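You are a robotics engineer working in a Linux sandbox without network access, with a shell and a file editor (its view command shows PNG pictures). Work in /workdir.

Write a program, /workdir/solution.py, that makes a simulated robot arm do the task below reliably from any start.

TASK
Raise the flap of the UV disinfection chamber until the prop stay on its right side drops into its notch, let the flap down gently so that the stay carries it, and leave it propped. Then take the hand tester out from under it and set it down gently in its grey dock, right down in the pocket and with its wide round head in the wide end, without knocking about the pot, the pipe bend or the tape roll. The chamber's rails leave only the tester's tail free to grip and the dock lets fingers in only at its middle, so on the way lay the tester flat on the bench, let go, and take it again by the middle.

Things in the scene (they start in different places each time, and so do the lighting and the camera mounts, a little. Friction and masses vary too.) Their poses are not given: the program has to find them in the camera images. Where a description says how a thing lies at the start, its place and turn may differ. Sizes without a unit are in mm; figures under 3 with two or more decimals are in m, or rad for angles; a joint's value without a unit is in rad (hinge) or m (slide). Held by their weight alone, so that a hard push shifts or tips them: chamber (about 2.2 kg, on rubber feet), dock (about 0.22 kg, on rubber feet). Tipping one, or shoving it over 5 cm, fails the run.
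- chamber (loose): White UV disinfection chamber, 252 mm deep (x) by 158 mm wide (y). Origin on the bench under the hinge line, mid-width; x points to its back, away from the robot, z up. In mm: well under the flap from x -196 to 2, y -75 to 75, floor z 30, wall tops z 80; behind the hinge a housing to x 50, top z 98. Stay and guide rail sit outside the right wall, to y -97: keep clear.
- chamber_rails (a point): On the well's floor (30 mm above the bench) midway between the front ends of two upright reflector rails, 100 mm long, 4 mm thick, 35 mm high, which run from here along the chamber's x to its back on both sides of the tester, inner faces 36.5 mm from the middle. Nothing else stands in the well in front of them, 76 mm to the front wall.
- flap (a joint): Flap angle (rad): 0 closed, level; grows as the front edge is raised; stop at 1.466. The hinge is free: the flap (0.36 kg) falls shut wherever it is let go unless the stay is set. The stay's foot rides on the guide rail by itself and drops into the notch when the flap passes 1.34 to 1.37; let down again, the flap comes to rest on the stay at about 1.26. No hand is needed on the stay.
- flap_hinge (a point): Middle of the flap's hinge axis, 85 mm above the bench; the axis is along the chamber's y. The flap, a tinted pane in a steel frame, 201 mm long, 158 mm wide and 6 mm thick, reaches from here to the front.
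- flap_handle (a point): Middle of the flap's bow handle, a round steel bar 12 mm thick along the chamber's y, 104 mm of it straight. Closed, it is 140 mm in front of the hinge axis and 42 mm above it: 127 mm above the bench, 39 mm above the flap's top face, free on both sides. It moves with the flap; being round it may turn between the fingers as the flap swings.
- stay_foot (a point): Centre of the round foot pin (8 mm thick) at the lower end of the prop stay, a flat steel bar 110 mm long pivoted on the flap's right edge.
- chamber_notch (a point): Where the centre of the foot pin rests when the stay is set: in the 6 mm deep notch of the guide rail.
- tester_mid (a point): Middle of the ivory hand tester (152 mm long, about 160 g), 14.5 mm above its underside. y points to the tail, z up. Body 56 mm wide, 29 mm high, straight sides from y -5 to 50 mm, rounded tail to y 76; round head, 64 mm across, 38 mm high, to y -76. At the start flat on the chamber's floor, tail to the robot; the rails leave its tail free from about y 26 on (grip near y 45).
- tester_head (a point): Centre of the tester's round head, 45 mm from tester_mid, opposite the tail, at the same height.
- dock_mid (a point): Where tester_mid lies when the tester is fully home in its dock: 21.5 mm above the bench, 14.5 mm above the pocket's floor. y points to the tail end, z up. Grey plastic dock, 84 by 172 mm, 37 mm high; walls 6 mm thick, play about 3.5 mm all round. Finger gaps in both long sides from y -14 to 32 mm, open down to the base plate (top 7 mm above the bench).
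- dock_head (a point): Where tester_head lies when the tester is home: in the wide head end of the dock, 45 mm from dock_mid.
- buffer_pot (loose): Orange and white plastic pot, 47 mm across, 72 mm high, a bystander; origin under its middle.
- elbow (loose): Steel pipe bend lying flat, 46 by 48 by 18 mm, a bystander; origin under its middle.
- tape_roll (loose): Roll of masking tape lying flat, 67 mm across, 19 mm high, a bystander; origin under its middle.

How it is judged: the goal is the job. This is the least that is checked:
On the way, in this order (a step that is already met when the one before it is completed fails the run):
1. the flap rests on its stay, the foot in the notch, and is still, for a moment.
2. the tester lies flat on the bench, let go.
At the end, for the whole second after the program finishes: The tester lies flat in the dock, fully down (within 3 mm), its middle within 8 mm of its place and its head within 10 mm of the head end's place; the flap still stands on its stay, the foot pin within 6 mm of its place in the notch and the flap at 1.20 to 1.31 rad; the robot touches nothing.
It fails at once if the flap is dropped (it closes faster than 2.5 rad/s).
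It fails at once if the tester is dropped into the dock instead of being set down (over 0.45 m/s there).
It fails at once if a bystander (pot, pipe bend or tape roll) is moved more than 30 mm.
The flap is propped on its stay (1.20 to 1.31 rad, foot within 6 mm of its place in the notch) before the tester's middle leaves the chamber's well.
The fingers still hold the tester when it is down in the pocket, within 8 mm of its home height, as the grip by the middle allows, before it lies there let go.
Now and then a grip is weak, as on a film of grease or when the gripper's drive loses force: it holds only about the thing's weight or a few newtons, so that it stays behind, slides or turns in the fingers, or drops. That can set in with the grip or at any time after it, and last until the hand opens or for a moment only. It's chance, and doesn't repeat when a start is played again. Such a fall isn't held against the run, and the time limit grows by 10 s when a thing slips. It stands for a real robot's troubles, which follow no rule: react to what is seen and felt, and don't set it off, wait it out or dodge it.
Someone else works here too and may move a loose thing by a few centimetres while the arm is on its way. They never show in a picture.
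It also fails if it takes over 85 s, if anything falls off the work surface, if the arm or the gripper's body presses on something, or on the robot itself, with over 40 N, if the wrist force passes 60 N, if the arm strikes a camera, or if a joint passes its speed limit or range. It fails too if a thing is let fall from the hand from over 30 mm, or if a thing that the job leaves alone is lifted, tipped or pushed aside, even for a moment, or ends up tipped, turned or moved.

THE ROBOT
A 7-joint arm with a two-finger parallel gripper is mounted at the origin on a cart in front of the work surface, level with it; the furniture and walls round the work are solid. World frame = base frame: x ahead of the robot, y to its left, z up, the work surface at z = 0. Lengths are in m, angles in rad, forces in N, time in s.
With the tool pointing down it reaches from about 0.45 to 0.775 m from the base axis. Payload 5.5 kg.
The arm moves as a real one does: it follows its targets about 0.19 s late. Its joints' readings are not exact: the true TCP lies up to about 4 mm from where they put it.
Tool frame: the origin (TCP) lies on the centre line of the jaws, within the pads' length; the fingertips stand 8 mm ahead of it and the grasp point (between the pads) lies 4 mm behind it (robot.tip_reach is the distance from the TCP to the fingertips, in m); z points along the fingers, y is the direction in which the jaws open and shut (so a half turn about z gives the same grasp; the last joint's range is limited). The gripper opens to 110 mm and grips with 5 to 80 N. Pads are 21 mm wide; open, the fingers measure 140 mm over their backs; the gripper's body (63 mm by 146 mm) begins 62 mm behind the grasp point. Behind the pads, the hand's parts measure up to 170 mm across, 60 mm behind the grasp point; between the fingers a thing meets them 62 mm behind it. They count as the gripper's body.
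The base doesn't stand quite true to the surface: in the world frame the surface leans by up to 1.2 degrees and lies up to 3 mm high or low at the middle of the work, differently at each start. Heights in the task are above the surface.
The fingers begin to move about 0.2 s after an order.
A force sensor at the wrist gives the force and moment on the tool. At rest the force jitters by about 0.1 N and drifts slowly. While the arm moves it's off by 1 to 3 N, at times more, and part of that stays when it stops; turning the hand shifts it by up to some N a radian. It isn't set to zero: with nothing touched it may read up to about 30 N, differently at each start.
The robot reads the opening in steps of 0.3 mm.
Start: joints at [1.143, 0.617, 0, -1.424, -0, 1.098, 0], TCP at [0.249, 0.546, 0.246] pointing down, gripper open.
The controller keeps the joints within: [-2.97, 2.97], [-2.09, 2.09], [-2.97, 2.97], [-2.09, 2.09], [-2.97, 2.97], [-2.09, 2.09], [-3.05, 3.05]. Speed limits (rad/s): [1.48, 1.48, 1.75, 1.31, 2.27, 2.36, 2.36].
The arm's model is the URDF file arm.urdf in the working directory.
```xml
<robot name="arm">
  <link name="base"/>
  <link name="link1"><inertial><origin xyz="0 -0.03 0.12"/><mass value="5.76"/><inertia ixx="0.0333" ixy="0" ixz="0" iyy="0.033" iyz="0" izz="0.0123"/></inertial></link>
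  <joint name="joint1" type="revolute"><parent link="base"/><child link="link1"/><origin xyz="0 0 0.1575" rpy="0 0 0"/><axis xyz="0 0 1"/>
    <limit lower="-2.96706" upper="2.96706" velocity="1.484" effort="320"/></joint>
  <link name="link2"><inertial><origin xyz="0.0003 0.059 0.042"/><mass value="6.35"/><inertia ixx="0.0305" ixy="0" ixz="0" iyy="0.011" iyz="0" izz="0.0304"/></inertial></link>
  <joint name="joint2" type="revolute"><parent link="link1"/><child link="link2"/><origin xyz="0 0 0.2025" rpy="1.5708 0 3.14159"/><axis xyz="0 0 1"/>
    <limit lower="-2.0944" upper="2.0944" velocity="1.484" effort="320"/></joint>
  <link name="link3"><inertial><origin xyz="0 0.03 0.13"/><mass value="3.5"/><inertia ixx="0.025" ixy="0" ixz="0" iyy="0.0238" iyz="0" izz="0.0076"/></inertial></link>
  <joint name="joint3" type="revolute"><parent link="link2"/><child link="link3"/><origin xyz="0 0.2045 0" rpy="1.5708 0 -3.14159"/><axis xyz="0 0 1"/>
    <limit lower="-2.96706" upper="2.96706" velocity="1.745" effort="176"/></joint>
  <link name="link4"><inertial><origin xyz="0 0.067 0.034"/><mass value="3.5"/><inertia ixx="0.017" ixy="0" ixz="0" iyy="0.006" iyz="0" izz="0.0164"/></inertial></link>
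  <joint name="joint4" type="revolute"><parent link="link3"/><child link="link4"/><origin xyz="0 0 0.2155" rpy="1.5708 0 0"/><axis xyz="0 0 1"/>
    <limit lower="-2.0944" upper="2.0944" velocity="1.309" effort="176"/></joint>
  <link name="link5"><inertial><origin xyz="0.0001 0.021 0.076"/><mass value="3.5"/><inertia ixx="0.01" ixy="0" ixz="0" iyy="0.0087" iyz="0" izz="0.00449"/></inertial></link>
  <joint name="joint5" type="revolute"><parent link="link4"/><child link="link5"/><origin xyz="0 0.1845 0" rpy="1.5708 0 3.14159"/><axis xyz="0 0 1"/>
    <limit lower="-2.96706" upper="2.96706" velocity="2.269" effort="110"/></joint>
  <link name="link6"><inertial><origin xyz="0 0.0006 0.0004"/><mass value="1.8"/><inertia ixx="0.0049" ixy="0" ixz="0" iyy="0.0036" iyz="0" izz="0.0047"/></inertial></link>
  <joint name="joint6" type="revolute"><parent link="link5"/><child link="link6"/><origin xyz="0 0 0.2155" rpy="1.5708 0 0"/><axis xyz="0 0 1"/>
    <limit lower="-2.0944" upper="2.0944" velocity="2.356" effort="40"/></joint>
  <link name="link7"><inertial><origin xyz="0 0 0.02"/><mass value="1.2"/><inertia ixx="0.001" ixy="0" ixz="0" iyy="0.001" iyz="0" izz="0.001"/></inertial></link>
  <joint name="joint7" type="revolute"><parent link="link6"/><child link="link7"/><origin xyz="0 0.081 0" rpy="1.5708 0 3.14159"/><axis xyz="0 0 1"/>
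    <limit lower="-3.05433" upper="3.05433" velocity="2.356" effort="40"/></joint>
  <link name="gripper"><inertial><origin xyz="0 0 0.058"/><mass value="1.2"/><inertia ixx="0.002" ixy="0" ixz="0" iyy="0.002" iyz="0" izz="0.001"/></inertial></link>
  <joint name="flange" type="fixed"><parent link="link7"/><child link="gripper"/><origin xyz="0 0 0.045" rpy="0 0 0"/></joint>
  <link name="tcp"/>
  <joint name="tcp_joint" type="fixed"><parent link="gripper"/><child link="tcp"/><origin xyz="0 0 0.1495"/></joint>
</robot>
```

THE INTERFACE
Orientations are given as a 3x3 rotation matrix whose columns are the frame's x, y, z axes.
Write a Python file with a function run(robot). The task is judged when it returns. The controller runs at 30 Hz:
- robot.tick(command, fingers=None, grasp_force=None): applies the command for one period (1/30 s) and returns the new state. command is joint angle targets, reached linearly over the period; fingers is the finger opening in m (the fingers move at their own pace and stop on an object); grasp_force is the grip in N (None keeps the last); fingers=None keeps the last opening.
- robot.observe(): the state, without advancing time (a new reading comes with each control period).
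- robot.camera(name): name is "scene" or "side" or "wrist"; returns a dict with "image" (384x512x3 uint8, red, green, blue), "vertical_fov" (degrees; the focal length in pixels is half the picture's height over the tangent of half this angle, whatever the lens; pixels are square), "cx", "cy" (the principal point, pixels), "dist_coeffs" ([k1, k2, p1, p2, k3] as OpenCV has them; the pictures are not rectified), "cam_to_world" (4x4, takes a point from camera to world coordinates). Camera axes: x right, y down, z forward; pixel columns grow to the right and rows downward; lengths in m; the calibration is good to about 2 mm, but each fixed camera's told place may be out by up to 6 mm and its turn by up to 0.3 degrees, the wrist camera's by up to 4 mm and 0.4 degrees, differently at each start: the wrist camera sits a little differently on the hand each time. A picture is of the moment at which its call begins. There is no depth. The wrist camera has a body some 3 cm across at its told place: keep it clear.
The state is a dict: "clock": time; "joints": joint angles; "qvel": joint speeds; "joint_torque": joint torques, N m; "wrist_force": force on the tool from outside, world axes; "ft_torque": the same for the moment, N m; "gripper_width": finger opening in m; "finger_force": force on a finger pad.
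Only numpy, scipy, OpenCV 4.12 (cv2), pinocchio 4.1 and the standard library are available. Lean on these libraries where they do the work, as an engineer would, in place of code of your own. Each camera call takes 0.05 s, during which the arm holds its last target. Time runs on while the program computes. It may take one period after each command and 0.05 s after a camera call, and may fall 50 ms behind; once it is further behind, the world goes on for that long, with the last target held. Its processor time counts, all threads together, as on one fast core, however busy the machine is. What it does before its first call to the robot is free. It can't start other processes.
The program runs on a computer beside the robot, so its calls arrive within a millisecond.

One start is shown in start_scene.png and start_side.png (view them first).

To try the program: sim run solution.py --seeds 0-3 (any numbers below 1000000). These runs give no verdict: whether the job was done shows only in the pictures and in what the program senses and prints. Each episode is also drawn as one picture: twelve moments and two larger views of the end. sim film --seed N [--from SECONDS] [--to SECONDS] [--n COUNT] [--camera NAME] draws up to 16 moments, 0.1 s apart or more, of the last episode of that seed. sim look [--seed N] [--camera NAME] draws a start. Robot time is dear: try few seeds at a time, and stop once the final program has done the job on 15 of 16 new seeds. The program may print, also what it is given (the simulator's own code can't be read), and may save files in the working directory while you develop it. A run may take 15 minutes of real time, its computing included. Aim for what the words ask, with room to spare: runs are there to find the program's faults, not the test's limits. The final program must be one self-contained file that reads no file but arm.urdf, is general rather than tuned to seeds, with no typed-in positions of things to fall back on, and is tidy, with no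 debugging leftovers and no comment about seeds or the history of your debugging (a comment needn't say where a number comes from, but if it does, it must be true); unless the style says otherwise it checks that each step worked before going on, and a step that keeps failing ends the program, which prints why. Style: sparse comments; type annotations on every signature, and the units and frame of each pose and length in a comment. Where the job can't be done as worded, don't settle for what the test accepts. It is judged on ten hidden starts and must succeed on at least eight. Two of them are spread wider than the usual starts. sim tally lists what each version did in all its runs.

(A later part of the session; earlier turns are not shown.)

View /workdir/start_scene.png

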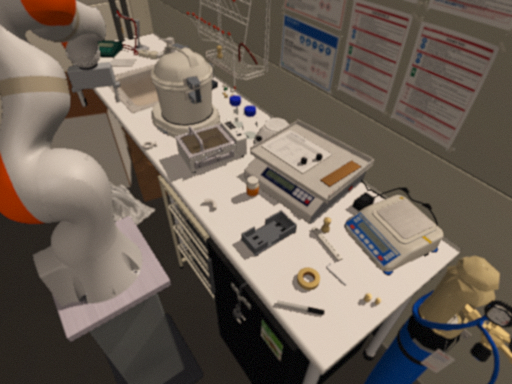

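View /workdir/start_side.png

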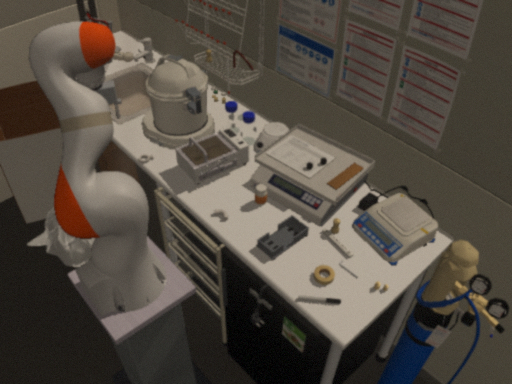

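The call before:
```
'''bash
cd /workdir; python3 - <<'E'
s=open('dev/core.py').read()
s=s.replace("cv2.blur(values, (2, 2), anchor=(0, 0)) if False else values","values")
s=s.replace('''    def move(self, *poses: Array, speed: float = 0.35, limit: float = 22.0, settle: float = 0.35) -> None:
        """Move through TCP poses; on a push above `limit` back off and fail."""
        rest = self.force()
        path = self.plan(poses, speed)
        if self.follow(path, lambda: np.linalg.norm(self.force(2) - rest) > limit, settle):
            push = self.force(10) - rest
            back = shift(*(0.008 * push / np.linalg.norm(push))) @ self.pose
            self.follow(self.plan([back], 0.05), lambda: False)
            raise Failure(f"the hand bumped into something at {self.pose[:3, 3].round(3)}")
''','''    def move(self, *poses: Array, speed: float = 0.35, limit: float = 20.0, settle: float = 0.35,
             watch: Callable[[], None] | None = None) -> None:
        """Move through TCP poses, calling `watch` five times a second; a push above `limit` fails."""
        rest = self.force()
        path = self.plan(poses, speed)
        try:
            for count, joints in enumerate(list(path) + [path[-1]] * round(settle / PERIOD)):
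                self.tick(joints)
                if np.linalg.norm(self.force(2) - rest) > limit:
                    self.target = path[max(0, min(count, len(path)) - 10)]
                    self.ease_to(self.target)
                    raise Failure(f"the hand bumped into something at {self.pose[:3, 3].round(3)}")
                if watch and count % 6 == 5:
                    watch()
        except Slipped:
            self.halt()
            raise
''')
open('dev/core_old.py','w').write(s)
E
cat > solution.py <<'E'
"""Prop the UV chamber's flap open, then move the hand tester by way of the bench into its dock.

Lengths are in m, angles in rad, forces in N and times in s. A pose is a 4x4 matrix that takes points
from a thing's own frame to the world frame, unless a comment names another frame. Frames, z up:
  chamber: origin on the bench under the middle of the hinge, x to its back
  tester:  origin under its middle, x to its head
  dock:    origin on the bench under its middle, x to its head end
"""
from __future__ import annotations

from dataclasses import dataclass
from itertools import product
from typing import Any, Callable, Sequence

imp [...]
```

View /workdir/m.png

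```text
2 None 1 0.1587846279144287
3 None 0 0.0071675777435302734
4 None 3 0.386214017868042
6 None 1 0.10129737854003906
7 [-132.6661   22.2377   -0.0765] [21.9594 37.2409  4.0574] 2 0.181 [-38.4672  57.5157 256.1081] [  3.7508 -37.494  -93.2742] [296.019  163.4866]
8 [-129.9403   19.7495   -6.9191] [15.9534 30.666   4.1067] 4 0.317 [-27.5595  44.6918 303.1807] [  3.1636 -27.5259 -94.0606] [294.9874 147.8393]
9 [-104.5859    6.2554   29.6811] [9.507  8.0258 3.101 ] 3 0.286 [-55.1912  12.9208 282.4227] [ -1.1756 -13.8226 -92.6886] [10000. 10000.]
10 [-98.726    7.6833  34.9107] [15.582  -4.1712  1.0377] 1 0.052 [-78.7883  20.1174 173.2608] [-15.5957  -5.7272   0.3238] [220.1525 107.1186]
13 [-98.0527   2.255   33.343 ] [ 4.7099 -4.2726  1.047 ] 1 0.046 [-55.0877   6.3468  96.5999] [-4.7611 -5.684  -0.6134] [243.4389 144.1129]
14 [-97.6787  -1.0347  34.9221] [-0.3537 -4.7131 -0.0526] 1 0.049 [-54.5954 -29.0891  94.7432] [ 0.3832 -5.2555  0.0363] [191.7368 144.7245]
15 [-98.3247  -0.0486  33.2665] [ 0.2053 -2.7635  0.9787] 1 0.049 [-38.6967   0.4422  69.1399] [-0.2615 -7.2044 -0.9309] [241.41   182.9775]
16 [-98.5099  -0.2512  32.4053] [ 0.4531 -1.5004  0.9588] 1 0.064 [-41.5132   1.0299  10.9126] [-0.5081 -8.4677 -0.8945] [236.7882 197.8773]
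17 [-97.9162   0.2122  32.9114] [-0.7969 -1.9081 -0.1794] 1 0.05 [-42.0501  -0.4981  10.582 ] [ 0.8364 -8.0607  0.1318] [233.3505 197.5605]
18 [-111.86      0.4136   94.6602] [-0.2236 -1.9155 -0.1642] 1 0.045 [-42.1129  -0.6578  10.6067] [ 0.2575 -8.0452  0.1668] [233.2655 197.2575]
19 [-149.754  -169.4156   98.9016] [-0.644  -1.968  -0.2088] 3 0.069 [-42.1564  -0.5399  10.5397] [ 0.6833 -7.9853  0.1682] [233.3376 197.1624]
[0.62  0.235] [ 0.485 -0.215] -6.0 [0 0 0 0 0 0 0 0 0 0 0 0] 0.13618755340576172
[0.655 0.265] [ 0.48 -0.3 ] 6.0 [1 1 1 1 1 1 1 1 1 1 1 1 1] 0.13152647018432617
[0.64  0.255] [0.29  0.345] -90.0 [0 0 0 0 0 0 0 0 0 0 0 0 0] 0.1407027244567871
[0.645 0.235] [ 0.45 -0.24] 6.0 [0 0 0 0 0 0 0 0 0 0 0] 0.14036345481872559
[0.625 0.25 ] [ 0.47  -0.215] 30.0 [0 0 0 0 0 0 0 0 0] 0.12871336936950684
[0.615 0.235] [ 0.29  -0.195] -90.0 [0 0 0 0 0 0 0 0 0 0 0 0 0] 0.17756009101867676
[0.61  0.255] [ 0.465 -0.165] -12.0 [0 0 0 0 0 0 0 0 0 0 0 0 0] 0.17138147354125977
[0.59 0.26] [ 0.29 -0.18] -90.0 [0 0 0 0 0 0 0 0 0 0 0 0 0] 0.14140963554382324
[0.645 0.285] [ 0.29  -0.555] -90.0 [1 1 1 1 1 1 1 1 1 1 1 1 1] 0.16945981979370117
[0.615 0.25 ] [ 0.465 -0.3  ] 36.0 [0 0 0 0 0 0 0 0 0 0 0 0 0] 0.157454252243042
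[0.605 0.27 ] [ 0.29 -0.18] -90.0 [0 0 0 0 0 0 0 0 0 0 0 0 0] 0.15088963508605957
[0.58 0.29] [ 0.475 -0.105] 6.0 [0 0 0 0 0 0 0 0 0 0 0 0 0] 0.1552746295928955
```

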